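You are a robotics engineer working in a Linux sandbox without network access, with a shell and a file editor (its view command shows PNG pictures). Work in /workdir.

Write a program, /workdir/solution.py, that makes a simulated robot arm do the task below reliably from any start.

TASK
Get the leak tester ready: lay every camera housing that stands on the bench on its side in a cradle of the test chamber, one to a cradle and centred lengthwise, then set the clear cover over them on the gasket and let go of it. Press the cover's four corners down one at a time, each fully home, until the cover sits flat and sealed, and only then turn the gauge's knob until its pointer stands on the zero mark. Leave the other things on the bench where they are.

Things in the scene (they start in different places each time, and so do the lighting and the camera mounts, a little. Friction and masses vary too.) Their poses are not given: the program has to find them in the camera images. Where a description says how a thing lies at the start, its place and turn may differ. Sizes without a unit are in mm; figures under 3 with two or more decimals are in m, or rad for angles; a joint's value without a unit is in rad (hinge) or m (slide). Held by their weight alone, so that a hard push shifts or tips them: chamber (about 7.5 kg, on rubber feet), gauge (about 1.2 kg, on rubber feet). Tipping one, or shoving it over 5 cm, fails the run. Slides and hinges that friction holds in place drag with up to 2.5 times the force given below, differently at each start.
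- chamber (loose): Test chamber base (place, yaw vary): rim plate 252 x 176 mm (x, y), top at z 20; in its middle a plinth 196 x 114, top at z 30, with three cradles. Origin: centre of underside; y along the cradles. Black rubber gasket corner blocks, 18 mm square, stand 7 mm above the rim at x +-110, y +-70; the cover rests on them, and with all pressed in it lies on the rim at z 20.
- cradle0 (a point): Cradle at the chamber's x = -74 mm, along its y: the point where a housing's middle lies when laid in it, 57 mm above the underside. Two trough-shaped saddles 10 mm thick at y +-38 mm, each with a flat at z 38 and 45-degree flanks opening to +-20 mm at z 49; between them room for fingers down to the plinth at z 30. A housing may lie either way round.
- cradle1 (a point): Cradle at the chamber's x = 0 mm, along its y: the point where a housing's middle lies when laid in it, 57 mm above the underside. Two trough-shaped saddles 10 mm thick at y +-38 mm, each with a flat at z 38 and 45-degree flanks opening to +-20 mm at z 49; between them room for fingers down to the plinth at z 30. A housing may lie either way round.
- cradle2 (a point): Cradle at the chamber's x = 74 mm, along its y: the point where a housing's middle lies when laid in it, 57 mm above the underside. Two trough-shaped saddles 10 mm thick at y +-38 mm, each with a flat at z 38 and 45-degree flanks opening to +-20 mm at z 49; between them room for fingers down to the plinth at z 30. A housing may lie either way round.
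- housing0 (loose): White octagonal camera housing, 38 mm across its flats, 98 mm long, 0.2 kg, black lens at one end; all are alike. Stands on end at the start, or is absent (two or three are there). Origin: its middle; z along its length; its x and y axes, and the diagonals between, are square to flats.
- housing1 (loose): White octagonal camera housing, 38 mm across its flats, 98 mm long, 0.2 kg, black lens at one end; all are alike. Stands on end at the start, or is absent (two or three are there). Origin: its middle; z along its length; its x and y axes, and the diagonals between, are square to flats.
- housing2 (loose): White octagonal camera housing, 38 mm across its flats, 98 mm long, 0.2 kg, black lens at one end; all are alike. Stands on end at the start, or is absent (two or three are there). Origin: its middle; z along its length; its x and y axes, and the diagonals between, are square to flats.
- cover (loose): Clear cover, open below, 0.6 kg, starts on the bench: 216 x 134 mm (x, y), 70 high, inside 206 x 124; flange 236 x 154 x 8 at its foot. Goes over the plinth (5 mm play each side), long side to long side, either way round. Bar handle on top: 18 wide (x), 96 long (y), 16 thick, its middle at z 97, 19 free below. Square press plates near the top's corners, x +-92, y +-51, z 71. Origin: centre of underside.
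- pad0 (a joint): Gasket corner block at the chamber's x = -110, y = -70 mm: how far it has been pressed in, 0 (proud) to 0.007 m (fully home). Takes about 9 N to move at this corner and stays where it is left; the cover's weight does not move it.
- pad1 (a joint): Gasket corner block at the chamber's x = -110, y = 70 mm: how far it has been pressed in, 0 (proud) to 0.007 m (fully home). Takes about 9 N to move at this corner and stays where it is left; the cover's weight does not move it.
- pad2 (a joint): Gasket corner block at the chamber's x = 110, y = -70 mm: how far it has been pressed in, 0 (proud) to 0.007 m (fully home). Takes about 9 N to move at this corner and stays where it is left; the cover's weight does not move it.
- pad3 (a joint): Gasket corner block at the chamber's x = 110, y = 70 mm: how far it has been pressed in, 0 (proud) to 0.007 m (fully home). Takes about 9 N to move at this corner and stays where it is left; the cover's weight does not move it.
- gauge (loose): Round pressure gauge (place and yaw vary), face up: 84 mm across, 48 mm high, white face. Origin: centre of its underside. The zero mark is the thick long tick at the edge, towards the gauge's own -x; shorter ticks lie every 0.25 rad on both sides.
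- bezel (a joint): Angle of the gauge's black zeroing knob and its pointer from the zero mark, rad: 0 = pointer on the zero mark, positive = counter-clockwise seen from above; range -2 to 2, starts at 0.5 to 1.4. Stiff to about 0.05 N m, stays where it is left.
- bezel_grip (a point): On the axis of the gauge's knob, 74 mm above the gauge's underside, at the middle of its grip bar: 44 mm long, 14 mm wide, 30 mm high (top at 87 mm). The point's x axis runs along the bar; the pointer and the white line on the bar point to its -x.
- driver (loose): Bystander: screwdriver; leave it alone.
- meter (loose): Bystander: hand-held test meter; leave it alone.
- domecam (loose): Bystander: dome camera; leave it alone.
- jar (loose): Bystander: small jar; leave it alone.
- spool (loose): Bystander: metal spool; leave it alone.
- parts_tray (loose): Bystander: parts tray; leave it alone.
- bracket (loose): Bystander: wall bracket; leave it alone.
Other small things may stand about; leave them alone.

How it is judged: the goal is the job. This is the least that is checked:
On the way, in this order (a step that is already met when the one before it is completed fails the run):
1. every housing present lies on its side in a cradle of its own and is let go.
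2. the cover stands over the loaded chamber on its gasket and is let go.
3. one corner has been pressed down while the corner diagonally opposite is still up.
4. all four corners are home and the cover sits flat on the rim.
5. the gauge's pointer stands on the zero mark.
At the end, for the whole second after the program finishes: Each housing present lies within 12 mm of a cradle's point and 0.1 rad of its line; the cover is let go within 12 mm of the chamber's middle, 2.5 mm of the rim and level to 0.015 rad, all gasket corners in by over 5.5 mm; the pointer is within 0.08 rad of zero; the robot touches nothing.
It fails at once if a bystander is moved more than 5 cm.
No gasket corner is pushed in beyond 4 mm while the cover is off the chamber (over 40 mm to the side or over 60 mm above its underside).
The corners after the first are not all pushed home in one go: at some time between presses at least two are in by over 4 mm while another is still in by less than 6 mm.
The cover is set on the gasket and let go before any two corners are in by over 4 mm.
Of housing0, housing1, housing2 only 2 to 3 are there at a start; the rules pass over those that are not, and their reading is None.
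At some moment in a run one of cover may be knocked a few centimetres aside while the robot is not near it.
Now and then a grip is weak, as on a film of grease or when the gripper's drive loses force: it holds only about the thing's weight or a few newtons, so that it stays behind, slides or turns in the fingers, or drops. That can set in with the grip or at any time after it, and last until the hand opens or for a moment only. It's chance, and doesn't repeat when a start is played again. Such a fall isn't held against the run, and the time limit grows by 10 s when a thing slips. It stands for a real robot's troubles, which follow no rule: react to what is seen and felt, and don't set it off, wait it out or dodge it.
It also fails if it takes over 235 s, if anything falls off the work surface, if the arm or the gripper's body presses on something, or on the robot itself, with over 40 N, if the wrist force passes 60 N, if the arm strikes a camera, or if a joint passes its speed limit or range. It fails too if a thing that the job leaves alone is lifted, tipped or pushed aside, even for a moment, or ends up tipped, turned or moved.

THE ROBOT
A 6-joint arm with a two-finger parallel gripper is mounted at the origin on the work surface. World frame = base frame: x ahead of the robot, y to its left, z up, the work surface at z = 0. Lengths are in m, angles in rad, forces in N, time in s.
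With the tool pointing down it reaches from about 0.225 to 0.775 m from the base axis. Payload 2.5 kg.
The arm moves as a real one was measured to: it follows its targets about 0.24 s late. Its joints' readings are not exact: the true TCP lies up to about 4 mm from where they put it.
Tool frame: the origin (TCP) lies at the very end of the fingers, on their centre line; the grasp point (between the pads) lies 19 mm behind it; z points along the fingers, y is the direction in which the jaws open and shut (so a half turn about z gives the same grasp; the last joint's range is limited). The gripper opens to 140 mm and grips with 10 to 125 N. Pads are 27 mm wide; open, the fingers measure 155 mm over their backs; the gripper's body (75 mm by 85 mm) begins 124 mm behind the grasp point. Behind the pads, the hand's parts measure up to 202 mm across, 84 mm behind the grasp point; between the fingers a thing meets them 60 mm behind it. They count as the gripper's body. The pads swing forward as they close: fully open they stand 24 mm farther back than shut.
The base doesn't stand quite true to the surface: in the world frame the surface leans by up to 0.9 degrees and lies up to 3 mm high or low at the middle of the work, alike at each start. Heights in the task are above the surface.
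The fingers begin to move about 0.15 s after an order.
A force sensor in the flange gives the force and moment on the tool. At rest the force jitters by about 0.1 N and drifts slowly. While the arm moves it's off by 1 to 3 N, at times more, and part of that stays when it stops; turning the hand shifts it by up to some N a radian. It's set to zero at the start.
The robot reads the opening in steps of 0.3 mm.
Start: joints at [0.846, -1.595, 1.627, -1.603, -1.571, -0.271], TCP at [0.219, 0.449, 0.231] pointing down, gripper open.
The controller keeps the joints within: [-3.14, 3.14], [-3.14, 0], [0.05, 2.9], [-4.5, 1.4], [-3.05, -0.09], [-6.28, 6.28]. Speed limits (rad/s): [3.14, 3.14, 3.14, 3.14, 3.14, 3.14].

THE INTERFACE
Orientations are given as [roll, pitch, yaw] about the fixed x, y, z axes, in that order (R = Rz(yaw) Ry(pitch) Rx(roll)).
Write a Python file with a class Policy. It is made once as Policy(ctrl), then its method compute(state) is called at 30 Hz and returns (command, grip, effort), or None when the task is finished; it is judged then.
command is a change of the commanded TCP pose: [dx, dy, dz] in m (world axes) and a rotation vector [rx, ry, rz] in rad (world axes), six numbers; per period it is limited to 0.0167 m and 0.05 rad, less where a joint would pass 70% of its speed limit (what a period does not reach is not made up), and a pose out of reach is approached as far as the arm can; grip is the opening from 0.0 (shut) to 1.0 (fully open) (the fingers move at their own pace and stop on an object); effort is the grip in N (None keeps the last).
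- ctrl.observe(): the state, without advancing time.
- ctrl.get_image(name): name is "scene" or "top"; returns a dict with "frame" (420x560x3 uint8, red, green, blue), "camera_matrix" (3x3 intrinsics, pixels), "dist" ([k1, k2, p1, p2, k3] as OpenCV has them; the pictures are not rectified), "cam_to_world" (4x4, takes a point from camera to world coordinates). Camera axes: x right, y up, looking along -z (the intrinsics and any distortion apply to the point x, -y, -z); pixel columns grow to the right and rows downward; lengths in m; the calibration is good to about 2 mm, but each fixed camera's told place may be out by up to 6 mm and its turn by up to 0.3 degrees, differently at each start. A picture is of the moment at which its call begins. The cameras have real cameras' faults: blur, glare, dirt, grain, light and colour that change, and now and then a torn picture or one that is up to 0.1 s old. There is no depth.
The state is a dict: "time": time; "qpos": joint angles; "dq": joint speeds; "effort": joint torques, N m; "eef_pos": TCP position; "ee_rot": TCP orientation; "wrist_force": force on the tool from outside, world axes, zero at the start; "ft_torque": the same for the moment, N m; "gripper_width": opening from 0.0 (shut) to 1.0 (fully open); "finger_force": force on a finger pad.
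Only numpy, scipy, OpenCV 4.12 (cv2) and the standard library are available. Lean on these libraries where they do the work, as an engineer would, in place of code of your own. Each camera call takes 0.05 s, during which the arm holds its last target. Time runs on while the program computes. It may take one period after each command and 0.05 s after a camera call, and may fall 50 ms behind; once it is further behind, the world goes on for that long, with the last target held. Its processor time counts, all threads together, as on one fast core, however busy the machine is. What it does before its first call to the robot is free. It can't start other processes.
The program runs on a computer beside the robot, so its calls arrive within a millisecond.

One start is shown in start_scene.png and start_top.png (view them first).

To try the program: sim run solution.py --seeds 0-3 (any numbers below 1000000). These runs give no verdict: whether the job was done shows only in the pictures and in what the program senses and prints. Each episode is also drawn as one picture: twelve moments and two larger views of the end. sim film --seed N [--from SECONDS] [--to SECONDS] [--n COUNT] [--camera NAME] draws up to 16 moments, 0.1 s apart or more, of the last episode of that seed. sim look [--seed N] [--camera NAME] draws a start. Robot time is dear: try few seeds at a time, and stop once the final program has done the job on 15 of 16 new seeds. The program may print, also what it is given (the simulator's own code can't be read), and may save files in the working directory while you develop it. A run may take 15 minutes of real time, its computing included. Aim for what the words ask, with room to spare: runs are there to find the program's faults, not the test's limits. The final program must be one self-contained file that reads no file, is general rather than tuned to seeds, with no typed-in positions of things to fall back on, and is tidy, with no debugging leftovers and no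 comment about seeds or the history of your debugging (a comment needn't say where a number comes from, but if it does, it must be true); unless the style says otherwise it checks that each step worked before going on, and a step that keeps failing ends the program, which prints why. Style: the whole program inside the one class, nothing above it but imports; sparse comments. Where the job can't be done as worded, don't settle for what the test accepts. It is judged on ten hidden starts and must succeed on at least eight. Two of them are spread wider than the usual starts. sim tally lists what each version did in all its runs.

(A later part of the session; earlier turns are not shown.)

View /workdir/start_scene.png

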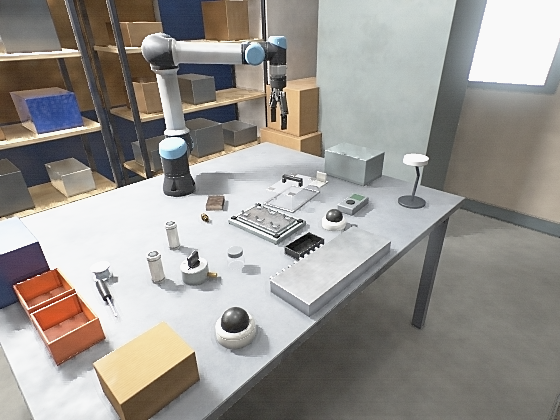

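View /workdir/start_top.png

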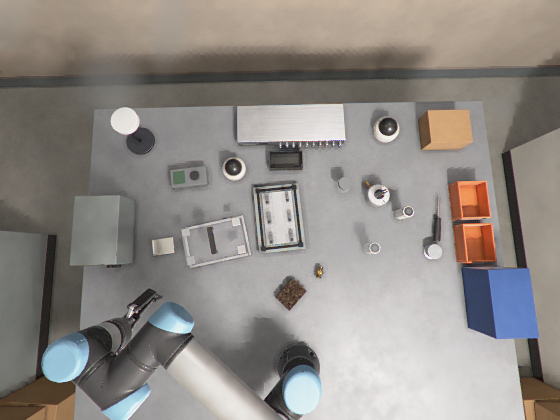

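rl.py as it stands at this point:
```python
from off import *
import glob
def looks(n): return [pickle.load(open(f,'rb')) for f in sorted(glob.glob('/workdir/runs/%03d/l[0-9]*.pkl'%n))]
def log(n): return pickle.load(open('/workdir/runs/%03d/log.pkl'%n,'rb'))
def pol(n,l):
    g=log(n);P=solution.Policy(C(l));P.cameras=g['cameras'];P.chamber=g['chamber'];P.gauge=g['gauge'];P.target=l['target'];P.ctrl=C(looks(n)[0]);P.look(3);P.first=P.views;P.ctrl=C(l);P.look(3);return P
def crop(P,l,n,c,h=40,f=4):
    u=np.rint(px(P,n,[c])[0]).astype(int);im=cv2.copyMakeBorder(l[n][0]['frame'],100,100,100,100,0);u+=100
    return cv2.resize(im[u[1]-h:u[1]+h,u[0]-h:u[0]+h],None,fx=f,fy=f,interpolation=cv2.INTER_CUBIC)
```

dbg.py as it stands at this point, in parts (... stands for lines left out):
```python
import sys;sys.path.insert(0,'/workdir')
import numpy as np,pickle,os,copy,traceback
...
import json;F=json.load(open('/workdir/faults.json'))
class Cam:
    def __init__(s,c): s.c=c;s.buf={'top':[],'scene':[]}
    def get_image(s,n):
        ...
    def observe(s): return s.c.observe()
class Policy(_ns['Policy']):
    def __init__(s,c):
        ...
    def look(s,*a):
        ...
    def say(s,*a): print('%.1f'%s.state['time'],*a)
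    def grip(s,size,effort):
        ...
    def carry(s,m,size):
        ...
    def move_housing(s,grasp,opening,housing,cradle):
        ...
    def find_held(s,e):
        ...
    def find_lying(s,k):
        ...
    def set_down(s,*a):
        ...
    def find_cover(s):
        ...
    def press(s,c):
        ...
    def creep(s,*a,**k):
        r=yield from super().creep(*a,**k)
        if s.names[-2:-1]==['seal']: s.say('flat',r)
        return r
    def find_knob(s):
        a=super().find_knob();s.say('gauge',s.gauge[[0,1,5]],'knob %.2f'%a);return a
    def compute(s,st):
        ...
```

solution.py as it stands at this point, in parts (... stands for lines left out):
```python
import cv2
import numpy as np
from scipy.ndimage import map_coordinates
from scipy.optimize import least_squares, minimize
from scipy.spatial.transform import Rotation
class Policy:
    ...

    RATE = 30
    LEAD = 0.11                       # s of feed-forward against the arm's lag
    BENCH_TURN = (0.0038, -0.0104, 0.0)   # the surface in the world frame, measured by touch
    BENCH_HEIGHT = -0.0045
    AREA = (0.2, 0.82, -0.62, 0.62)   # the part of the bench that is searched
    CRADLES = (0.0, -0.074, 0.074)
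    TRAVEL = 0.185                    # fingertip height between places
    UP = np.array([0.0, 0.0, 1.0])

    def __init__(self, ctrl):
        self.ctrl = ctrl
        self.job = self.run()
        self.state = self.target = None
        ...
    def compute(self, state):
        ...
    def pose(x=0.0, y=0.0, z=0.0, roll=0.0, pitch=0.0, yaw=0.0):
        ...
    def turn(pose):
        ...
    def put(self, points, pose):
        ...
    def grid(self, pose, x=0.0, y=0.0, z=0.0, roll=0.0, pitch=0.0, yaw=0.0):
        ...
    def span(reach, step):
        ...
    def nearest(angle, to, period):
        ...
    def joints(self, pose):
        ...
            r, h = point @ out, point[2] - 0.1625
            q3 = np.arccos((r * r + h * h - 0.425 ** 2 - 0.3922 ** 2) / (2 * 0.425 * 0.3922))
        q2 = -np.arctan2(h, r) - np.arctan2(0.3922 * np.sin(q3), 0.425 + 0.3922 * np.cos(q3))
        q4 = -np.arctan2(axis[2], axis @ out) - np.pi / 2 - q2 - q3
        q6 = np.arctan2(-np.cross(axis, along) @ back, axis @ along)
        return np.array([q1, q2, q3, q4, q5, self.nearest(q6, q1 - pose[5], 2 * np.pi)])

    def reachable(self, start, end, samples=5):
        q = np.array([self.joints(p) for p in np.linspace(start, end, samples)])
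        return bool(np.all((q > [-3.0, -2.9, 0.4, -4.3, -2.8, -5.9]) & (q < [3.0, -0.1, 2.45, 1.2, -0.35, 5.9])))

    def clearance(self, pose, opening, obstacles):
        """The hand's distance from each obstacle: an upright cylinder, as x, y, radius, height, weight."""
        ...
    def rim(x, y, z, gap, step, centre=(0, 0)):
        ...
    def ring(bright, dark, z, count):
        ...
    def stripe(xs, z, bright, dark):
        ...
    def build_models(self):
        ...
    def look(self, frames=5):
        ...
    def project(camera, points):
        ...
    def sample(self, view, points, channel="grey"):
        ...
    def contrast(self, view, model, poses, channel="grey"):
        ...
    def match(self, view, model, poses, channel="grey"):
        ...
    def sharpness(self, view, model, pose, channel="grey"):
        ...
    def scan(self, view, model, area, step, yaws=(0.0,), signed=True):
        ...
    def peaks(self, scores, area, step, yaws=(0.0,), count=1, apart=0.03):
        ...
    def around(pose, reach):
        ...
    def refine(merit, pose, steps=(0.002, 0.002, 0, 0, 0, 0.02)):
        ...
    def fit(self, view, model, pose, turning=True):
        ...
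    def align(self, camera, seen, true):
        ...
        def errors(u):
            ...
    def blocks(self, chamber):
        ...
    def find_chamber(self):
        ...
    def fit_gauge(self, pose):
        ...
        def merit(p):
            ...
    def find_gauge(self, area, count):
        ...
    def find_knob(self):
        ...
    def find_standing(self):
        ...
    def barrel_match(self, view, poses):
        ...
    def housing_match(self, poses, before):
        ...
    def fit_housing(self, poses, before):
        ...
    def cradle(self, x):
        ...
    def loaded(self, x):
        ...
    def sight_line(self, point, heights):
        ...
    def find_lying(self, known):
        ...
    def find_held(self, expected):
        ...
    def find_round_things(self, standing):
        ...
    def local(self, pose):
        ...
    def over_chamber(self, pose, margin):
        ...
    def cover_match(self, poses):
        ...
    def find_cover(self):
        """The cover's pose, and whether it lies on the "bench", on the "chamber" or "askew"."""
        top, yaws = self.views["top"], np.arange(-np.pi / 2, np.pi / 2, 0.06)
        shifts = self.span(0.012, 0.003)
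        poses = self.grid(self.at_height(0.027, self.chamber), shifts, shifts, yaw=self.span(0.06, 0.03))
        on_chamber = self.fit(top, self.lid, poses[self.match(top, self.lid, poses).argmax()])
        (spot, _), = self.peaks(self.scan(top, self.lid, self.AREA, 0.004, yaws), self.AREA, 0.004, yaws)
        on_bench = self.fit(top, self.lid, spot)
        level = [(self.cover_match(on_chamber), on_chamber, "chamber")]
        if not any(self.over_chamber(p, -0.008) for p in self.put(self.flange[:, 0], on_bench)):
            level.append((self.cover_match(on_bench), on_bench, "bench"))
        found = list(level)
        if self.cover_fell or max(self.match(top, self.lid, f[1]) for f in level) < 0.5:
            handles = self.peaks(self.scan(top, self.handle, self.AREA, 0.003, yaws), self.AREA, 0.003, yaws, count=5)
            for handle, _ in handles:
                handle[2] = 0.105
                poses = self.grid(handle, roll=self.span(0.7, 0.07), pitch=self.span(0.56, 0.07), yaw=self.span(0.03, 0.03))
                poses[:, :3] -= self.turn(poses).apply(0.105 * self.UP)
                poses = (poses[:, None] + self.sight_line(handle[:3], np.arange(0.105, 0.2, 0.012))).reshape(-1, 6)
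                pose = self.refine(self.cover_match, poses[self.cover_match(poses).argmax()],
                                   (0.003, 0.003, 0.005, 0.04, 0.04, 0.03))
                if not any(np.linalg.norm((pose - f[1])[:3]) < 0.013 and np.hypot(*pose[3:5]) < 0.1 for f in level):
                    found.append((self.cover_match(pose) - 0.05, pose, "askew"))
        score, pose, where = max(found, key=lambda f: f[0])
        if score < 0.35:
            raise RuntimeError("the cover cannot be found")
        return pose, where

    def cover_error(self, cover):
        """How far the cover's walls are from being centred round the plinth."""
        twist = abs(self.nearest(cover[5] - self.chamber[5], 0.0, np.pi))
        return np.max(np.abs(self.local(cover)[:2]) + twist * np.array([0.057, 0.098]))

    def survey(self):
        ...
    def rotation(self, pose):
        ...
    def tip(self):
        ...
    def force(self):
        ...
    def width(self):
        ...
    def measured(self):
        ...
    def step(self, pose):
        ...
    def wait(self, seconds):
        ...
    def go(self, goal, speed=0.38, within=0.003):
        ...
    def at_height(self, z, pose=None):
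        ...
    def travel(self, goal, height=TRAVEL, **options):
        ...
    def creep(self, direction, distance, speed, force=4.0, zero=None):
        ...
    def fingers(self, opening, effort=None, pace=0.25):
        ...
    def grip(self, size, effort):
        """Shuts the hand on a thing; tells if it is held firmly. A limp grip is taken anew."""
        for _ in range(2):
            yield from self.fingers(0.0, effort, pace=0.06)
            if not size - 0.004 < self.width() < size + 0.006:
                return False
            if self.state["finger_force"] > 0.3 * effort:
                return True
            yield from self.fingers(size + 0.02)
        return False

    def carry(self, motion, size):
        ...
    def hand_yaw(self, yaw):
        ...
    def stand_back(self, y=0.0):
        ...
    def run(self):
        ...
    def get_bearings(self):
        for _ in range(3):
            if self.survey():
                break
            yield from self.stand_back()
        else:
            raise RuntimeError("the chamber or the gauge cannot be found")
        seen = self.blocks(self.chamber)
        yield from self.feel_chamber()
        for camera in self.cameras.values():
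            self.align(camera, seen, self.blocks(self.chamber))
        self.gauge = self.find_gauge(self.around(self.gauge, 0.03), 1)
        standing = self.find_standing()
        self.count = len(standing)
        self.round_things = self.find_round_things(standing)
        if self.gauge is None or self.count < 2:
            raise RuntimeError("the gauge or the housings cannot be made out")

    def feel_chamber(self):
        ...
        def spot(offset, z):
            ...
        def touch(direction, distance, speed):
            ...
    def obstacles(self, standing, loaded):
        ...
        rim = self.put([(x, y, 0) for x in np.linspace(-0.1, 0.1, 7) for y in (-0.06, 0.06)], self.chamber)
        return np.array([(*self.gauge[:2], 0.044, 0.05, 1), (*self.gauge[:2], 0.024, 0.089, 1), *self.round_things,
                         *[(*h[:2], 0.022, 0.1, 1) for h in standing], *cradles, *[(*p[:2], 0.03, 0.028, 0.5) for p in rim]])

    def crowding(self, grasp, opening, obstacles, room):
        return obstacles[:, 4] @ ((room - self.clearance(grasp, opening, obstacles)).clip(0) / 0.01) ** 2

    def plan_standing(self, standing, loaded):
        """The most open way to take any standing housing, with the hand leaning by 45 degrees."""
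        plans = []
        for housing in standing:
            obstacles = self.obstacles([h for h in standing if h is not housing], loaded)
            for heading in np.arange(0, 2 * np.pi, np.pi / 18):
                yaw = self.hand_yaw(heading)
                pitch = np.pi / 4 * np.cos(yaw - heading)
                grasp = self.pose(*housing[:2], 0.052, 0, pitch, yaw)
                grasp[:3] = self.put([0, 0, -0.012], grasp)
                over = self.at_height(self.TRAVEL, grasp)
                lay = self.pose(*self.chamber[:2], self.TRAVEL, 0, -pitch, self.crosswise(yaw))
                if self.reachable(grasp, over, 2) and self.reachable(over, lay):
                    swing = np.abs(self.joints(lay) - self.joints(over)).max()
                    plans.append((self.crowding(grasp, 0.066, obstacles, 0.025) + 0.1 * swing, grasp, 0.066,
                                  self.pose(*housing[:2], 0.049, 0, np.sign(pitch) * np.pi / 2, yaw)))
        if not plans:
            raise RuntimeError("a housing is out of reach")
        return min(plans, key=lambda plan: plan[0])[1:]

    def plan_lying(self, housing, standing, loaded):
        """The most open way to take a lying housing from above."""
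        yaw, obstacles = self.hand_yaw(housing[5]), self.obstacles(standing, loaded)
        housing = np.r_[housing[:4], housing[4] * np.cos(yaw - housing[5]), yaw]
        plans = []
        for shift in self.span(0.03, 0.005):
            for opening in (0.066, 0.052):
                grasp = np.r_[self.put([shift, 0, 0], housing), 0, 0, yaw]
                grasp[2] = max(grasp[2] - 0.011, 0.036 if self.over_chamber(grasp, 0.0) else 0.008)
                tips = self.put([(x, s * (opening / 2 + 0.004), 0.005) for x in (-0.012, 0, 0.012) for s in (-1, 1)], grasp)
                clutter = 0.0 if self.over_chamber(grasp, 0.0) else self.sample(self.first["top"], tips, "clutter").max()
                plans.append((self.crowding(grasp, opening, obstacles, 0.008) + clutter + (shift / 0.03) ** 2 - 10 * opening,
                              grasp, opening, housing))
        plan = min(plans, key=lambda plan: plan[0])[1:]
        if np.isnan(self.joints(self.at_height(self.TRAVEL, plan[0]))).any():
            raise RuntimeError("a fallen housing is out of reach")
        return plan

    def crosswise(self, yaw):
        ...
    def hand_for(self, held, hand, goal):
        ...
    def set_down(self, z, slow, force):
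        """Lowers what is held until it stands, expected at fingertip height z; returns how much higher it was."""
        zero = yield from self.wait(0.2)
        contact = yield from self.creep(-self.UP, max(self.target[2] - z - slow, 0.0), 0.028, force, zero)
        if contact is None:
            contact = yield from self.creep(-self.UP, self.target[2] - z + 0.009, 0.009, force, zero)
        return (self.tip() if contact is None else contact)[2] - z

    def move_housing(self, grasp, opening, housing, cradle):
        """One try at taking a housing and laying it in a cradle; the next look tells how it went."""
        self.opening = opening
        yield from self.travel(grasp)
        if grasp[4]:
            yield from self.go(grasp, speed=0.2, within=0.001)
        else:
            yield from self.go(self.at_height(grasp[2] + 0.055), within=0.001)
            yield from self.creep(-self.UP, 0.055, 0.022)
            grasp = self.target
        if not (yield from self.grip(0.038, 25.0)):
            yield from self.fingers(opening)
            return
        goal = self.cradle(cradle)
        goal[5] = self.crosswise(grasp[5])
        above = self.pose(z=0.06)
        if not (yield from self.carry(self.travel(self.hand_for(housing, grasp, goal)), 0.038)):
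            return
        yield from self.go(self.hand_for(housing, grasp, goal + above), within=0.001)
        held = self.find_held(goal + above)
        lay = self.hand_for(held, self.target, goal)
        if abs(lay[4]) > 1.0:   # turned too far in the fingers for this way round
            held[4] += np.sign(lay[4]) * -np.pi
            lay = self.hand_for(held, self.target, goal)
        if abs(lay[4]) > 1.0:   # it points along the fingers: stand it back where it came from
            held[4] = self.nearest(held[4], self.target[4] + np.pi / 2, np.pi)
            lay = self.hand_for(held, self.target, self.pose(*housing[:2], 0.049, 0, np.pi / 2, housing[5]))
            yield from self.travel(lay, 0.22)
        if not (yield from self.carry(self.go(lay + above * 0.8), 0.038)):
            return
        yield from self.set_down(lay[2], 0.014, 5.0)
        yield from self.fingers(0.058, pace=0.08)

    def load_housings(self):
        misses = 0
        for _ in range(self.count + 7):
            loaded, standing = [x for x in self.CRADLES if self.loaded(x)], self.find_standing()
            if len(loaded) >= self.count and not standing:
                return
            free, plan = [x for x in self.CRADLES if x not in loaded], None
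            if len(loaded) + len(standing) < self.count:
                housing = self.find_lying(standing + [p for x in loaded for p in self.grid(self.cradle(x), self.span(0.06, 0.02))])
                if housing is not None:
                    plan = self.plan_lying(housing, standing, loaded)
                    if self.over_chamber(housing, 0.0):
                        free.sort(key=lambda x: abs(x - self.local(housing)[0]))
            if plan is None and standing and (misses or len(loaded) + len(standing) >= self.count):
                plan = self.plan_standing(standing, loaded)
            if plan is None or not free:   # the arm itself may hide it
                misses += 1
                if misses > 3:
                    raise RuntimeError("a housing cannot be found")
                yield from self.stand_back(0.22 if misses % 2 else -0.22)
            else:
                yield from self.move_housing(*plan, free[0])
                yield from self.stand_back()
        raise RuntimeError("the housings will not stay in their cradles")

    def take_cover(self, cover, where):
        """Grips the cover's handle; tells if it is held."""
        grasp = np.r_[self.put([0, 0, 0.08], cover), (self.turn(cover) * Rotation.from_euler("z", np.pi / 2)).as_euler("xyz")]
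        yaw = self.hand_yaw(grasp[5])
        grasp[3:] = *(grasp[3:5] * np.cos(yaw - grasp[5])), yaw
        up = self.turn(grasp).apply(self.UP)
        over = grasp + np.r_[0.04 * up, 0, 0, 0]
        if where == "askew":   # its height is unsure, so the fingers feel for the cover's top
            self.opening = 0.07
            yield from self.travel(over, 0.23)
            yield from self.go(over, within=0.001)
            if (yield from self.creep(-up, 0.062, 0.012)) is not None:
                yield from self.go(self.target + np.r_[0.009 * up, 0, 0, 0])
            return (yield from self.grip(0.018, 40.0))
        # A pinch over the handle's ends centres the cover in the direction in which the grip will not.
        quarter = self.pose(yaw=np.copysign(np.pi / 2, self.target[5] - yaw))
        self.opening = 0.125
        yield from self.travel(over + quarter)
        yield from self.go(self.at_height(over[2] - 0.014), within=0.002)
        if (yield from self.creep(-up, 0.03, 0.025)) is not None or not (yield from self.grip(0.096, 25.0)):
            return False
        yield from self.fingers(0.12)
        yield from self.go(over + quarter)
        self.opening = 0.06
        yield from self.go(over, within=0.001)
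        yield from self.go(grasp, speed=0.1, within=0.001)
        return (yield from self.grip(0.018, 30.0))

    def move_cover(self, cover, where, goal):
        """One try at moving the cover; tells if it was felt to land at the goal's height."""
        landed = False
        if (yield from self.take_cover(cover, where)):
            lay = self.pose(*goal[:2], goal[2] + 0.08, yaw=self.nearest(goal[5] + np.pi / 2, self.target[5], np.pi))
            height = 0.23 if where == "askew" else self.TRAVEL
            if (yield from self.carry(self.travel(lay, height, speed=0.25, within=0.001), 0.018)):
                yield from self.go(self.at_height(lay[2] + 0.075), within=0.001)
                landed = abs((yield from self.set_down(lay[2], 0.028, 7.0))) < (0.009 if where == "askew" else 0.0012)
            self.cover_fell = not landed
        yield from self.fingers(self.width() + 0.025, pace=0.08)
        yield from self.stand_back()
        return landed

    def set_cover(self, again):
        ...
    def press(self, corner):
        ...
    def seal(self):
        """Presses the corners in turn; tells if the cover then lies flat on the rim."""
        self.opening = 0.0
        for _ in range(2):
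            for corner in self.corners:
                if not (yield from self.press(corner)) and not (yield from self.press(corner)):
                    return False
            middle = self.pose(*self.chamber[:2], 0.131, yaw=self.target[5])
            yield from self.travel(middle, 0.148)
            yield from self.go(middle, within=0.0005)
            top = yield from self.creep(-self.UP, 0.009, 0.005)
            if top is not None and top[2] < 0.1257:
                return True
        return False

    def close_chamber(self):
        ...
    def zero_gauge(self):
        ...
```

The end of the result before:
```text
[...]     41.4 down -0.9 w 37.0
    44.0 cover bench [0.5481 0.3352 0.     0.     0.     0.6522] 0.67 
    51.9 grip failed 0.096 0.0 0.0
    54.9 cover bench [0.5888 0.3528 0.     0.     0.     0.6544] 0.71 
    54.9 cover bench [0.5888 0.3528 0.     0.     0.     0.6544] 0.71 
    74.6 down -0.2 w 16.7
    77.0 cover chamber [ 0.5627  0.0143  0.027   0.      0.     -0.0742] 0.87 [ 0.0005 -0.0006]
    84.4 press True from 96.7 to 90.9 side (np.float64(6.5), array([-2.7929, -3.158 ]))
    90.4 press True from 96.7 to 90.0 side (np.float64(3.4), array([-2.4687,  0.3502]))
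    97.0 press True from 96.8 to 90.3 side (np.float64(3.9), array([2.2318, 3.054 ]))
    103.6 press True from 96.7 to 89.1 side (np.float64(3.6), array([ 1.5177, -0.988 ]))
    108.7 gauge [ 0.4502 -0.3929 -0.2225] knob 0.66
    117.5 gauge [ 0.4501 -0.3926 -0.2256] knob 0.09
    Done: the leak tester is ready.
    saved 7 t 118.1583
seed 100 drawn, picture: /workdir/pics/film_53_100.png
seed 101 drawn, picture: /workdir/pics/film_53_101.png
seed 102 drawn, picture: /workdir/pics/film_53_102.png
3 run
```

```bash
cd /workdir; export OMP_NUM_THREADS=1 OPENBLAS_NUM_THREADS=1; python3 - <<'E'
from rl import *
A={}
for n in range(1,8):
  ls=looks(n);l=ls[-1];P=pol(n,l);g=P.find_gauge(P.around(P.gauge,.03),1)
  for cam,z in(('top',.048),('top',.087),('scene',.087)):
    gg=g
    if cam=='scene':
        ps=P.grid(g,P.span(.005,.001),P.span(.005,.0005));gg=ps[P.sharpness(P.views[cam],P.bar[:12],ps).argmax()]
    X,Y=np.meshgrid(np.arange(.075,-.06,-.0002),np.arange(.06,-.06,-.0002),indexing='ij')
    uv=P.project(P.cameras[cam],P.put(np.dstack([X,Y,X*0+z]),gg)).astype(np.float32)
    A.setdefault((cam,z),[]).append(cv2.remap(l[cam][0]['frame'],uv[1],uv[0],cv2.INTER_CUBIC))
L=[]
for k in A:
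    im=np.mean(A[k],0);L.append(im)
    if k==('top',.048):
        for r in (18,21,24,27,30,33,36):
            p=im[375+r*5,270:331].mean(1);w=(p.max()-p);w=(w-.5*w.max()).clip(0);print('r',r,'angle',round(((w*np.arange(-30,31)).sum()/w.sum())*.2/r,3))
    im[::6,300]=(255,0,0);im[375,::6]=(255,0,0)
save('m0.png',np.hstack(L))
for n in (0,1,2):
    ls=looks(n);P=pol(n,ls[6]);c,_=P.find_cover();Q=pol(n,ls[7]);M=np.vstack([P.arch,P.flange])
    a=np.tanh(P.contrast(P.views['scene'],M,c)/.2)
    print([round(float(np.corrcoef(a,np.tanh(Q.contrast(Q.views['scene'],M,c+P.pose(*d))/.2))[0,1]),2) for d in((0,0),(.02,0),(0,.02),(-.02,.02),(.02,.02),(.01,-.01))])
for r in [r for r in log(4)['log'] if 42.5<r['time']<46.5 or 53<r['time']<58.2][::4]: print('%.2f'%r['time'],r['names'][2:],r['tip'],r['wrist_force'],'%.1f %.1f %.1f'%(r['opening']*1000,r['gripper_width']*140,r['finger_force']))
E
sim film --seed 18 --from 42 --to 62 --n 8
```

View /workdir/m0.png

```text
r 18 angle 0.087
r 21 angle 0.024
r 24 angle 0.016
r 27 angle 0.017
r 30 angle 0.008
r 33 angle -0.005
r 36 angle -0.009
[0.88, -0.15, 0.06, 0.16, -0.03, 0.11]
[1.0, -0.21, 0.02, 0.06, 0.08, 0.21]
[0.99, 0.1, -0.27, -0.1, 0.21, 0.56]
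42.53 ['move_housing', 'move_housing', 'creep', 'creep'] [ 0.49  -0.104  0.051] [-0.235 -1.315  0.613] 66.0 66.0 0.0
42.67 ['move_housing', 'move_housing', 'creep', 'creep'] [ 0.49  -0.104  0.048] [-0.178 -1.136  0.439] 66.0 66.0 0.0
42.80 ['move_housing', 'move_housing', 'creep', 'creep'] [ 0.49  -0.104  0.045] [-0.083 -1.03  -0.364] 66.0 66.0 0.0
42.93 ['move_housing', 'move_housing', 'creep', 'creep'] [ 0.49  -0.104  0.042] [-0.48  -1.151 -0.054] 66.0 66.0 0.0
43.07 ['move_housing', 'move_housing', 'creep', 'creep'] [ 0.49  -0.104  0.039] [-0.225 -0.12   0.223] 66.0 66.0 0.0
43.20 ['move_housing', 'move_housing', 'creep', 'creep'] [ 0.49  -0.104  0.037] [ 0.48  -1.86   0.205] 66.0 66.0 0.0
43.33 ['move_housing', 'move_housing', 'creep', 'creep'] [ 0.49  -0.104  0.034] [ 0.251 -2.206  0.645] 66.0 66.0 0.0
43.47 ['move_housing', 'move_housing', 'creep', 'creep'] [ 0.49  -0.104  0.031] [ 0.18  -1.207  0.925] 66.0 66.0 0.0
43.60 ['move_housing', 'move_housing', 'creep', 'creep'] [ 0.49  -0.104  0.028] [ 0.315 -1.395  0.04 ] 66.0 66.0 0.0
43.73 ['move_housing', 'move_housing', 'creep', 'creep'] [ 0.49  -0.104  0.025] [-0.119 -0.996  0.603] 66.0 66.0 0.0
43.87 ['move_housing', 'move_housing', 'creep', 'creep'] [ 0.49  -0.104  0.022] [-0.74  -1.308  0.173] 66.0 66.0 0.0
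44.00 ['move_housing', 'move_housing', 'creep', 'creep'] [ 0.49  -0.104  0.019] [ 0.01  -1.512  0.145] 66.0 66.0 0.0
44.13 ['move_housing', 'move_housing', 'creep', 'creep'] [ 0.49  -0.104  0.016] [ 0.047 -0.908  0.858] 66.0 66.0 0.0
44.27 ['move_housing', 'move_housing', 'creep', 'creep'] [ 0.49  -0.104  0.013] [ 0.93  -0.89   0.125] 66.0 66.0 0.0
44.40 ['move_housing', 'move_housing', 'creep', 'creep'] [ 0.49  -0.104  0.011] [-0.041 -1.05   0.521] 66.0 66.0 0.0
44.53 ['move_housing', 'move_housing', 'grip', 'grip', 'fingers'] [ 0.49  -0.104  0.01 ] [-0.314 -1.357  0.932] 64.0 66.0 0.0
44.67 ['move_housing', 'move_housing', 'grip', 'grip', 'fingers'] [ 0.49  -0.104  0.009] [-0.433 -0.649  0.258] 56.0 66.0 0.0
44.80 ['move_housing', 'move_housing', 'grip', 'grip', 'fingers'] [ 0.49  -0.104  0.009] [-0.372 -0.952  0.192] 48.0 58.9 0.0
44.93 ['move_housing', 'move_housing', 'grip', 'grip', 'fingers'] [ 0.49  -0.104  0.009] [-0.439 -0.632  0.545] 40.0 50.6 0.0
45.07 ['move_housing', 'move_housing', 'grip', 'grip', 'fingers'] [ 0.49  -0.104  0.009] [-0.808 -0.549  0.335] 32.0 42.7 0.0
45.20 ['move_housing', 'move_housing', 'grip', 'grip', 'fingers'] [ 0.49  -0.104  0.009] [-1.346 -0.629  3.004] 24.0 36.8 24.6
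45.33 ['move_housing', 'move_housing', 'grip', 'grip', 'fingers'] [ 0.49  -0.104  0.009] [-1.34  -0.12   4.039] 16.0 36.8 24.7
45.47 ['move_housing', 'move_housing', 'carry', 'carry'] [ 0.49  -0.104  0.009] [ 0.271 -0.832  0.453] 0.0 36.8 24.5
45.60 ['move_housing', 'move_housing', 'carry', 'carry'] [ 0.49  -0.104  0.016] [-0.308 -1.304 -3.682] 0.0 36.8 24.6
45.73 ['move_housing', 'move_housing', 'carry', 'carry'] [ 0.49  -0.104  0.04 ] [-0.808 -1.217 -3.577] 0.0 36.8 24.6
45.87 ['move_housing', 'move_housing', 'carry', 'carry'] [ 0.491 -0.104  0.076] [-1.325 -2.919 -1.596] 0.0 36.8 24.6
46.00 ['move_housing', 'move_housing', 'carry', 'carry', 'wait'] [ 0.492 -0.105  0.117] [ 0.724 -2.752 -0.715] 0.0 16.7 0.0
46.13 ['move_housing', 'move_housing', 'carry', 'carry', 'wait'] [ 0.492 -0.105  0.15 ] [ 1.379 -1.861  2.01 ] 0.0 0.0 0.0
46.27 ['stand_back', 'travel', 'go'] [ 0.491 -0.104  0.164] [-0.131 -0.989  0.943] 0.0 0.0 0.0
46.40 ['stand_back', 'travel', 'go'] [ 0.49  -0.104  0.171] [ 0.873 -0.979 -1.649] 0.0 0.0 0.0
53.04 ['move_housing', 'move_housing', 'creep', 'creep'] [ 0.494 -0.095  0.052] [-0.97  -0.787 -0.103] 66.0 66.0 0.0
53.17 ['move_housing', 'move_housing', 'creep', 'creep'] [ 0.494 -0.095  0.049] [-1.007 -1.056  0.678] 66.0 66.0 0.0
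53.31 ['move_housing', 'move_housing', 'creep', 'creep'] [ 0.494 -0.095  0.046] [ 0.199 -1.441  1.103] 66.0 66.0 0.0
53.44 ['move_housing', 'move_housing', 'creep', 'creep'] [ 0.494 -0.095  0.043] [-0.151 -2.019  0.089] 66.0 66.0 0.0
53.58 ['move_housing', 'move_housing', 'creep', 'creep'] [ 0.494 -0.095  0.04 ] [-0.429 -1.77   0.696] 66.0 66.0 0.0
53.71 ['move_housing', 'move_housing', 'creep', 'creep'] [ 0.494 -0.095  0.038] [-0.262 -1.933  0.72 ] 66.0 66.0 0.0
53.84 ['move_housing', 'move_housing', 'creep', 'creep'] [ 0.494 -0.095  0.035] [-0.048 -2.279  0.37 ] 66.0 66.0 0.0
53.98 ['move_housing', 'move_housing', 'creep', 'creep'] [ 0.494 -0.095  0.032] [-0.234 -1.564  1.275] 66.0 66.0 0.0
54.11 ['move_housing', 'move_housing', 'creep', 'creep'] [ 0.494 -0.095  0.029] [-0.668 -1.474  0.107] 66.0 66.0 0.0
54.24 ['move_housing', 'move_housing', 'creep', 'creep'] [ 0.494 -0.095  0.026] [-0.909 -0.993 -0.539] 66.0 66.0 0.0
54.38 ['move_housing', 'move_housing', 'creep', 'creep'] [ 0.494 -0.095  0.023] [ 0.158 -1.492  0.462] 66.0 66.0 0.0
54.51 ['move_housing', 'move_housing', 'creep', 'creep'] [ 0.494 -0.095  0.02 ] [-0.169 -1.335  1.146] 66.0 66.0 0.0
54.64 ['move_housing', 'move_housing', 'creep', 'creep'] [ 0.494 -0.095  0.017] [ 0.009 -1.592  0.354] 66.0 66.0 0.0
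54.77 ['move_housing', 'move_housing', 'creep', 'creep'] [ 0.494 -0.095  0.014] [ 0.585 -1.561 -0.03 ] 66.0 66.0 0.0
54.91 ['move_housing', 'move_housing', 'creep', 'creep'] [ 0.494 -0.095  0.011] [ 0.075 -1.355  0.592] 66.0 66.0 0.0
55.04 ['move_housing', 'move_housing', 'creep', 'creep'] [ 0.494 -0.095  0.01 ] [-0.192 -2.159  0.079] 66.0 66.0 0.0
55.17 ['move_housing', 'move_housing', 'grip', 'grip', 'fingers'] [ 0.494 -0.095  0.009] [ 0.03  -1.633  0.314] 60.0 66.0 0.0
55.31 ['move_housing', 'move_housing', 'grip', 'grip', 'fingers'] [ 0.494 -0.095  0.009] [-0.653 -1.676  0.004] 52.0 62.7 0.0
55.44 ['move_housing', 'move_housing', 'grip', 'grip', 'fingers'] [ 0.494 -0.095  0.009] [-0.527 -1.903 -0.184] 44.0 54.7 0.0
55.58 ['move_housing', 'move_housing', 'grip', 'grip', 'fingers'] [ 0.494 -0.095  0.009] [-0.58  -2.099 -0.047] 36.0 46.8 0.0
55.71 ['move_housing', 'move_housing', 'grip', 'grip', 'fingers'] [ 0.494 -0.095  0.009] [ 1.46  -2.514  0.701] 28.0 38.8 0.7
55.84 ['move_housing', 'move_housing', 'grip', 'grip', 'fingers'] [ 0.494 -0.095  0.009] [-1.097 -1.638  3.54 ] 20.0 37.0 24.1
55.98 ['move_housing', 'move_housing', 'grip', 'grip', 'fingers'] [ 0.494 -0.095  0.009] [-0.088 -2.207 -0.364] 0.0 37.3 18.6
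56.11 ['move_housing', 'move_housing', 'grip', 'grip', 'fingers'] [ 0.494 -0.095  0.009] [-0.151 -2.107  1.038] 0.0 37.8 4.7
56.24 ['move_housing', 'move_housing', 'grip', 'grip', 'fingers'] [ 0.494 -0.095  0.009] [-0.324 -2.101  1.326] 58.0 37.8 4.6
56.38 ['move_housing', 'move_housing', 'grip', 'grip', 'fingers'] [ 0.494 -0.095  0.009] [-0.998 -1.784  0.555] 58.0 55.8 0.0
56.51 ['move_housing', 'move_housing', 'grip', 'grip', 'fingers'] [ 0.494 -0.095  0.009] [-1.01  -2.068  0.925] 58.0 58.1 0.0
56.64 ['move_housing', 'move_housing', 'grip', 'grip', 'fingers'] [ 0.494 -0.095  0.009] [-1.05  -2.049  0.725] 50.1 58.1 0.0
56.77 ['move_housing', 'move_housing', 'grip', 'grip', 'fingers'] [ 0.494 -0.095  0.009] [-1.004 -2.014  0.747] 42.1 52.7 0.0
56.91 ['move_housing', 'move_housing', 'grip', 'grip', 'fingers'] [ 0.494 -0.095  0.009] [-0.869 -2.314  0.518] 34.1 44.7 0.0
57.04 ['move_housing', 'move_housing', 'grip', 'grip', 'fingers'] [ 0.494 -0.095  0.009] [-2.106 -1.489  4.563] 26.1 37.3 16.9
57.17 ['move_housing', 'move_housing', 'grip', 'grip', 'fingers'] [ 0.494 -0.095  0.009] [-0.518 -2.425  3.101] 18.1 36.8 24.9
57.31 ['move_housing', 'move_housing', 'grip', 'grip', 'fingers'] [ 0.494 -0.095  0.009] [-0.362 -2.83   0.745] 0.0 37.8 6.5
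57.44 ['move_housing', 'move_housing', 'grip', 'grip', 'fingers'] [ 0.494 -0.095  0.009] [-0.245 -2.613  0.867] 46.1 37.8 4.4
57.58 ['move_housing', 'move_housing', 'grip', 'grip', 'fingers'] [ 0.494 -0.095  0.009] [-0.271 -2.531  1.047] 58.0 37.8 4.4
57.71 ['move_housing', 'move_housing', 'grip', 'grip', 'fingers'] [ 0.494 -0.095  0.009] [-0.619 -2.481  0.639] 58.0 57.8 0.0
57.84 ['move_housing', 'move_housing', 'fingers'] [ 0.494 -0.095  0.009] [-0.429 -2.523  0.723] 66.0 58.1 0.0
57.98 ['move_housing', 'move_housing', 'fingers'] [ 0.494 -0.095  0.009] [-0.363 -2.844  0.561] 66.0 58.1 0.0
58.11 ['move_housing', 'move_housing', 'fingers'] [ 0.494 -0.095  0.009] [-0.292 -2.411  0.301] 66.0 66.0 0.0
picture: /workdir/pics/part_1_18.png
```

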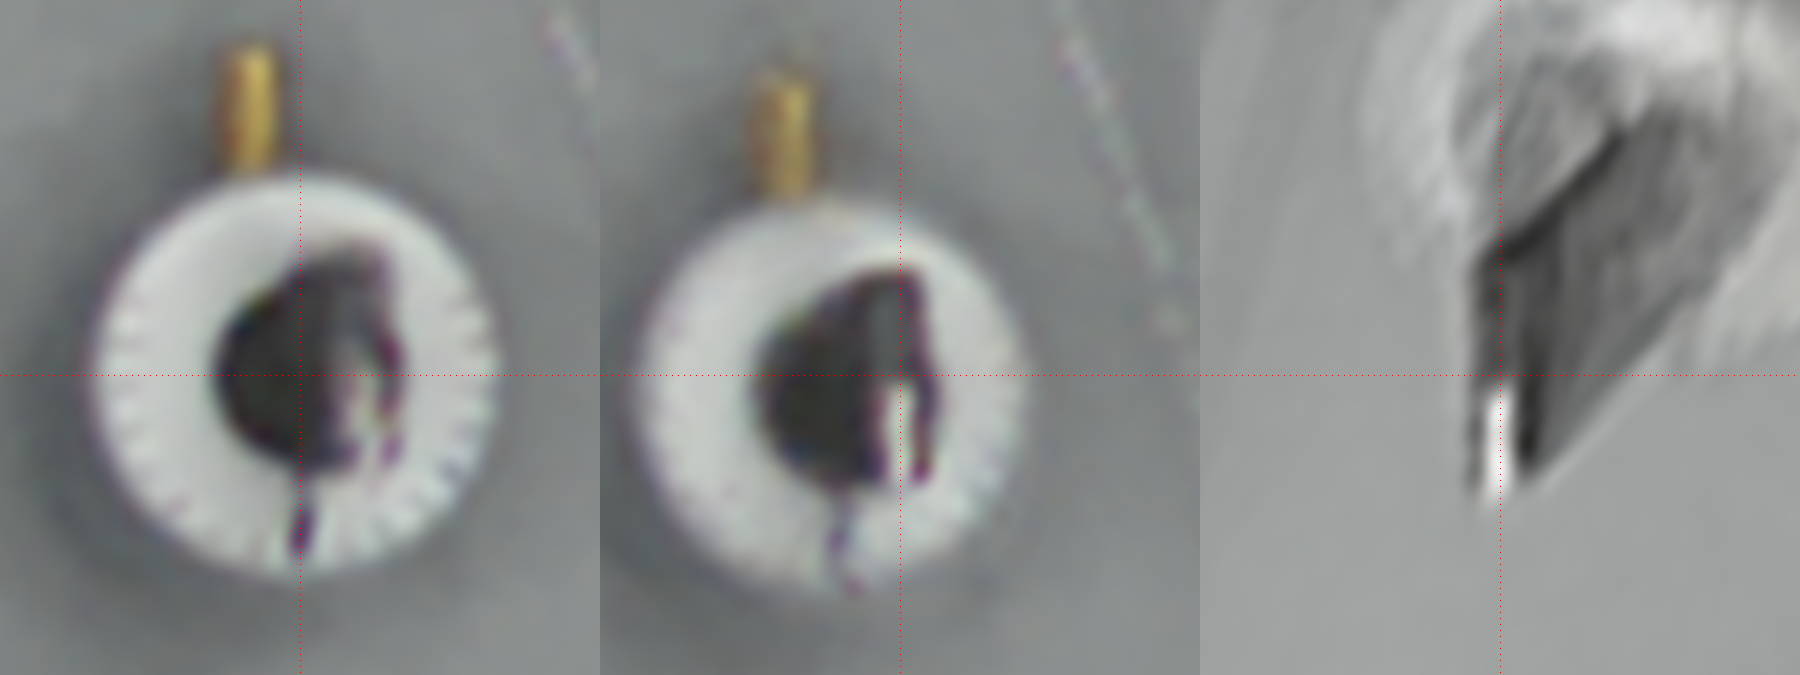

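```bash
cd /workdir; python3 - <<'E'
s=open('solution.py').read()
def rep(a,b):
    global s
    assert a in s,a
    s=s.replace(a,b)
rep("TRAVEL = 0.185 ","TRAVEL = 0.19  ")
rep('''        for _ in range(2):
            yield from self.fingers(0.0, effort, pace=0.06)''','''        opening = self.opening
        for _ in range(2):
            yield from self.fingers(0.0, effort, pace=0.06)''')
rep("yield from self.fingers(size + 0.02)","yield from self.fingers(opening)")
rep("self.fingers(self.width() + 0.025, pace=0.08)","self.fingers(min(self.width() + 0.025, 0.14), pace=0.08)")
rep('''                if not any(np.linalg.norm((pose - f[1])[:3]) < 0.013 and np.hypot(*pose[3:5]) < 0.1 for f in level):
''','''                same = any(np.linalg.norm((pose - p)[:3]) < (0.03 if on == "bench" else 0.013) for _, p, on in level)
                if not same or np.hypot(*pose[3:5]) > 0.1:
''')
rep('''    def cover_error(''','''    def cover_unmoved(self, cover):
        """Looks again, from the side, where the arm does not hide the cover."""
        model = np.vstack([self.arch, self.flange])
        edges = [np.tanh(self.contrast(view, model, cover) / 0.2) for view in (self.views["scene"], self.look(3)[1])]
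        return np.corrcoef(edges)[0, 1] > 0.5

    def cover_error(''')
rep('''        yield from self.go(self.at_height(over[2] - 0.014), within=0.002)
        if (yield from self.creep(-up, 0.03, 0.025)) is not None or not (yield from self.grip(0.096, 25.0)):
            return False
''','''        yield from self.go(over + quarter)
        if not self.cover_unmoved(cover):
            return False
        yield from self.go(self.at_height(grasp[2] + 0.012), within=0.001)
        if (yield from self.creep(-up, 0.016, 0.012)) is not None or not (yield from self.grip(0.096, 25.0)):
            return False
''')
rep('''            yield from self.go(self.at_height(grasp[2] + 0.055), within=0.001)
            yield from self.creep(-self.UP, 0.055, 0.022)
''','''            yield from self.go(self.at_height(grasp[2] + 0.045), within=0.001)
            yield from self.creep(-self.UP, 0.045, 0.012)
''')
rep("self.grip(0.038, 25.0)","self.grip(0.038, 22.0)")
a=s.index("        held = self.find_held(goal + above)");b=s.index("        yield from self.fingers(0.058")
s=s[:a]+'''        held = self.find_held(goal + above)
        slow = 0.014 if np.allclose(held, goal + above) else 0.028
        held[4] = self.nearest(held[4], self.target[4], np.pi)
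        lay = self.hand_for(held, self.target, goal)
        if abs(lay[4]) > 1.0:   # turned too far in the fingers to be laid flat: stand it back where it came from
            held[4] = self.nearest(held[4], self.target[4] + np.pi / 2, np.pi)
            lay = self.hand_for(held, self.target, self.pose(*housing[:2], 0.049, 0, np.pi / 2, housing[5]))
            yield from self.travel(lay, 0.22)
        if not (yield from self.carry(self.go(lay + above * 0.8), 0.038)):
            return
        yield from self.set_down(lay[2], slow, 5.0)
'''+s[b:]
rep("0.0), 0.028, force, zero)","0.0), 0.025, force, zero)")
rep("if len(loaded) >= self.count and not standing:","if len(loaded) == 3 or (len(loaded) >= self.count and not standing):")
rep("if plan is None or not free:   #","if plan is None:   #")
rep('''        standing = self.find_standing()
        self.count = len(standing)
        self.round_things = self.find_round_things(standing)
        if self.gauge is None or self.count < 2:
            raise RuntimeError("the gauge or the housings cannot be made out")
''','''        standing = self.find_standing()
        if self.gauge is None or len(standing) < 2:
            raise RuntimeError("the gauge or the housings cannot be made out")
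        self.count, self.round_things = len(standing), self.find_round_things(standing)
''')
rep('''                if self.reachable(grasp, over, 2) and self.reachable(over, lay):
                    swing = np.abs(self.joints(lay) - self.joints(over)).max()
                    plans.append((self.crowding(grasp, 0.066, obstacles, 0.025) + 0.1 * swing, grasp, 0.066,
                                  self.pose(*housing[:2], 0.049, 0, np.sign(pitch) * np.pi / 2, yaw)))
''','''                if self.reachable(over, grasp, 2) and self.reachable(over, lay) and self.reachable(here, over):
                    swing = np.abs(self.joints(lay) - self.joints(over)).max()
                    outside = max(0.0, abs(self.put([0, 0, 0.25], grasp)[1]) - self.AREA[3])
                    cost = self.crowding(grasp, 0.066, obstacles, 0.025) + 0.1 * swing + 60 * outside
                    plans.append((cost, grasp, 0.066, self.pose(*housing[:2], 0.049, 0, np.sign(pitch) * np.pi / 2, yaw)))
''')
rep('''        plans = []
        for housing in standing:''','''        plans, here = [], self.at_height(self.TRAVEL)
        for housing in standing:''')
rep("for p in np.linspace(start, end, samples)])\n        return bool","for p in np.linspace(start, end, samples + 1)[1:]])\n        return bool")
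rep("def reachable(self, start, end, samples=5)","def reachable(self, start, end, samples=4)")
rep("self.reachable(over, grasp, 2)","self.reachable(over, grasp, 1)")
open('solution.py','w').write(s)
s=open('dbg.py').read()
rep("if s.names[-2:-1]==['seal']:","if 'seal' in s.names:")
rep("    def find_knob(s):","    def cover_unmoved(s,c):\n        r=super().cover_unmoved(c)\n        if not r: s.say('KNOCK seen')\n        return r\n    def find_knob(s):")
open('dbg.py','w').write(s)
E
export OMP_NUM_THREADS=1 OPENBLAS_NUM_THREADS=1; python3 - <<'E'
from rl import *
for n in range(3,8): print([round(r['tip'][2]*1000,1) for r in sorted([r for r in log(n)['log'] if 'seal' in r['names'] and 'creep' in r['names']],key=lambda r:r['tip'][2])[:1]],end=' ')
P=solution.Policy(None);P.round_things=[];P.gauge=P.pose(2,2);rng=np.random.default_rng(0);bad=0;bad2=0
for k in range(300):
    P.chamber=P.pose(rng.uniform(.47,.66),rng.uniform(-.17,.2),yaw=rng.uniform(-.7,.7));P.target=P.pose(.27,0,.19,yaw=rng.uniform(-3,3))
    h=P.pose(rng.uniform(.25,.72),rng.uniform(-.56,-.12))
    if np.hypot(*h[:2])>.78 or P.over_chamber(h,.035): continue
    try:
        g,o,hh=P.plan_standing([h],[])
        for x in P.CRADLES:
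            goal=P.cradle(x);goal[5]=P.crosswise(g[5]);l=P.hand_for(hh,g,goal)
            q=np.array([P.joints(p) for a,b in((P.at_height(.19,g),P.at_height(.19,l)),(P.at_height(.19,l),l),(P.at_height(.19,l),P.pose(.27,0,.19,yaw=l[5]))) for p in np.linspace(a,b,9)])
            if np.isnan(q).any() or q[:,2].max()>2.6 or abs(q[:,5]).max()>6.1: bad2+=1;print('path',P.chamber[[0,1,5]],x,l[4:],np.nanmax(q[:,2]))
    except RuntimeError: bad+=1;print('noplan',h[:2],P.chamber[[0,1,5]])
print(bad,bad2)
E
```

```text
[np.float64(124.8)] [np.float64(124.9)] [np.float64(124.8)] [np.float64(124.8)] [np.float64(124.9)] path [ 0.633 -0.158  0.322] 0.074 [ 0.785 -1.249] 2.136540851072965
path [ 0.492  0.078 -0.691] -0.074 [ 0.785 -2.262] 2.6466062140138176
path [ 0.522  0.177 -0.665] -0.074 [ 0.785 -2.235] 2.6061901622335104
path [ 0.504  0.116 -0.678] -0.074 [-0.785  0.892] 2.6435420311249787
path [0.649 0.034 0.59 ] 0.074 [ 0.785 -0.981] 2.136540851072965
path [ 0.484  0.169 -0.492] -0.074 [ 0.785 -2.063] 2.6095250818661233
path [ 0.635 -0.04   0.605] 0.074 [-0.785  2.176] 2.136540851072965
path [ 0.625 -0.079  0.504] 0.074 [ 0.785 -1.067] 2.1365408510729647
path [ 0.479  0.073 -0.683] -0.074 [-0.785  0.887] 2.659208647593147
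0 9
```

```bash
cd /workdir; python3 - <<'E'
s=open('solution.py').read()
def rep(a,b):
    global s
    assert a in s,a
    s=s.replace(a,b)
rep("def plan_standing(self, standing, loaded):","def plan_standing(self, standing, loaded, cradle):")
rep("lay = self.pose(*self.chamber[:2], self.TRAVEL, 0, -pitch, self.crosswise(yaw))","lay = self.pose(*self.cradle(cradle)[:2], self.TRAVEL, 0, -pitch, self.crosswise(yaw))")
rep("self.plan_standing(standing, loaded)","self.plan_standing(standing, loaded, free[0])")
open('solution.py','w').write(s)
E
export OMP_NUM_THREADS=1 OPENBLAS_NUM_THREADS=1; python3 - <<'E'
from rl import *
P=solution.Policy(None);P.round_things=[];P.gauge=P.pose(2,2);rng=np.random.default_rng(0);bad=0;bad2=0;n=0
for k in range(400):
    P.chamber=P.pose(rng.uniform(.47,.66),rng.uniform(-.17,.2),yaw=rng.uniform(-.7,.7));P.target=P.pose(.27,0,.19,yaw=rng.uniform(-3,3))
    h=P.pose(rng.uniform(.25,.72),rng.uniform(-.56,-.12));x=rng.choice(P.CRADLES)
    if np.hypot(*h[:2])>.78 or P.over_chamber(h,.035): continue
    n+=1
    try:
        g,o,hh=P.plan_standing([h],[],x)
        goal=P.cradle(x);goal[5]=P.crosswise(g[5]);l=P.hand_for(hh,g,goal)
        q=np.array([P.joints(p) for a,b in((P.at_height(.19,g),P.at_height(.19,l)),(P.at_height(.19,l),l),(P.at_height(.19,l),P.pose(.27,0,.19,yaw=l[5]))) for p in np.linspace(a,b,9)])
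        if np.isnan(q).any() or q[:,2].max()>2.6 or abs(q[:,5]).max()>6.1: bad2+=1;print('path',P.chamber[[0,1,5]],x,l[4:],np.nanmax(q[:,2]))
    except RuntimeError: bad+=1;print('noplan',h[:2],P.chamber[[0,1,5]],x)
print(n,bad,bad2)
E
sim run dbg.py --seeds 103-106 | grep -v "press True"
```

```text
path [ 0.475  0.096 -0.678] -0.074 [-0.785  0.893] 2.6844938258066655
331 0 1
seed 103: ran (120.71 s, 3.11 s of it while the program computed)
  peaks (forces smoothed over 0.04 s; joint_speed as a share of its limit): {'wrist_N': 38.34, 'joint_speed': 0.45}
  printed:
    11.4 housing [ 0.4664 -0.2567  0.049   0.     -1.5708 -1.3963] grasp [ 0.4679 -0.2651  0.0435  0.     -0.7854 -1.3963] 0.066 -> 0.0
    25.5 down 3.3 w 39.3
    28.1 housing [ 0.5923 -0.1316  0.049   0.     -1.5708 -1.2217] grasp [ 0.5952 -0.1396  0.0435  0.     -0.7854 -1.2217] 0.066 -> -0.074
    40.8 down 1.2 w 38.3
    43.1 cover bench [0.4318 0.4071 0.     0.     0.     0.6145] 0.56 
    64.4 down -0.3 w 16.7
    66.9 cover chamber [0.5814 0.0995 0.027  0.     0.     0.1543] 0.85 [-0.0005  0.0004]
    97.2 flat [0.582  0.0992 0.1249]
    99.0 gauge [ 0.5739 -0.419  -0.7572] knob 0.54
    109.8 gauge [ 0.5748 -0.4164 -0.7891] knob 0.03
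    118.6 gauge [ 0.5762 -0.4152 -0.8013] knob 0.03
    Done: the leak tester is ready.
    saved 9 t 119.325
seed 104: ran (127.87 s, 3.01 s of it while the program computed)
  peaks (forces smoothed over 0.04 s; joint_speed as a share of its limit): {'wrist_N': 38.2, 'joint_speed': 0.42}
  printed:
    12.6 housing [ 0.4653 -0.3004  0.049   0.     -1.5708 -1.2217] grasp [ 0.4682 -0.3084  0.0435  0.     -0.7854 -1.2217] 0.066 -> 0.0
    27.1 down 2.8 w 37.0
    29.6 housing [ 0.4198 -0.1142  0.049   0.     -1.5708 -2.2689] grasp [ 0.4143 -0.1207  0.0435  0.     -0.7854 -2.2689] 0.066 -> -0.074
    42.1 down 1.5 w 36.8
    44.5 cover bench [ 0.4232  0.45    0.      0.      0.     -0.6272] 0.77 
    65.2 down -0.4 w 16.7
    67.6 cover chamber [ 0.5418  0.1162  0.027   0.      0.     -0.1399] 0.89 [-0.0003 -0.0006]
    97.5 flat [0.5422 0.1168 0.1249]
    99.2 gauge [ 0.6093 -0.3293  0.1098] knob 0.87
    108.7 gauge [ 0.6071 -0.327  -0.016 ] knob 0.18
    117.4 gauge [ 0.6063 -0.3249 -0.0383] knob 0.00
    125.8 gauge [ 0.6064 -0.3226 -0.0265] knob 0.03
    Done: the leak tester is ready.
    saved 10 t 126.4917
seed 105: ran (109.75 s, 2.42 s of it while the program computed)
  peaks (forces smoothed over 0.04 s; joint_speed as a share of its limit): {'wrist_N': 38.26, 'joint_speed': 0.44}
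  printed:
    11.5 housing [ 0.3591 -0.4365  0.049   0.      1.5708  1.2217] grasp [ 0.3562 -0.4445  0.0435  0.      0.7854  1.2217] 0.066 -> 0.0
    24.8 down 3.3 w 38.0
    27.4 housing [ 0.5089 -0.2519  0.049   0.      1.5708  1.0472] grasp [ 0.5047 -0.2592  0.0435  0.      0.7854  1.0472] 0.066 -> -0.074
    40.3 down 1.0 w 38.6
    42.7 cover bench [0.3873 0.3854 0.     0.     0.     1.4053] 0.79 
    64.1 down -0.3 w 16.7
    66.6 cover chamber [ 0.576  -0.0813  0.027   0.      0.     -0.0022] 0.91 [-0.0005  0.0006]
    96.9 flat [ 0.5765 -0.0819  0.1249]
    98.7 gauge [ 0.5005 -0.3467 -0.1146] knob 0.84
    107.7 gauge [ 0.4998 -0.3458 -0.1202] knob 0.09
    Done: the leak tester is ready.
    saved 8 t 108.4
seed 106: ran (134.95 s, 3.68 s of it while the program computed)
  peaks (forces smoothed over 0.04 s; joint_speed as a share of its limit): {'wrist_N': 38.49, 'joint_speed': 0.5}
  printed:
    12.8 housing [ 0.6442 -0.2338  0.049   0.     -1.5708  0.    ] grasp [ 0.6527 -0.2338  0.0435  0.     -0.7854  0.    ] 0.066 -> 0.0
    18.9 LOST 0.038 [ 0.6532 -0.2343  0.1704]
    20.9 housing [ 0.6438 -0.2323  0.049   0.     -1.5708  0.    ] grasp [ 0.6522 -0.2323  0.0435  0.     -0.7854  0.    ] 0.066 -> 0.0
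    26.4 LOST 0.038 [ 0.6528 -0.2329  0.1704]
    28.4 housing [ 0.6438 -0.2311  0.049   0.     -1.5708  0.    ] grasp [ 0.6523 -0.2311  0.0435  0.     -0.7854  0.    ] 0.066 -> 0.0
    42.4 down 1.5 w 37.0
    45.3 housing [ 0.3708 -0.4373  0.049   0.     -1.5708  1.2217] grasp [ 0.3737 -0.4293  0.0435  0.     -0.7854  1.2217] 0.066 -> -0.074
    59.1 down -3.8 w 38.8
    61.8 cover bench [ 0.5534  0.3221  0.      0.      0.     -0.4539] 0.82 
    81.7 down -0.1 w 16.7
    84.2 cover chamber [ 0.5765  0.0741  0.027   0.      0.     -0.019 ] 0.88 [-0.0013  0.0006]
    114.5 flat [0.5779 0.0734 0.1249]
    116.2 gauge [ 0.444  -0.3426  0.0816] knob 0.84
    125.0 gauge [ 0.4415 -0.3401  0.0091] knob 0.06
    132.8 gauge [ 0.4415 -0.3381 -0.0078] knob -0.03
    Done: the leak tester is ready.
    saved 11 t 133.55
seed 103 drawn, picture: /workdir/pics/film_57_103.png
seed 104 drawn, picture: /workdir/pics/film_57_104.png
seed 105 drawn, picture: /workdir/pics/film_57_105.png
seed 106 drawn, picture: /workdir/pics/film_57_106.png
4 run
```

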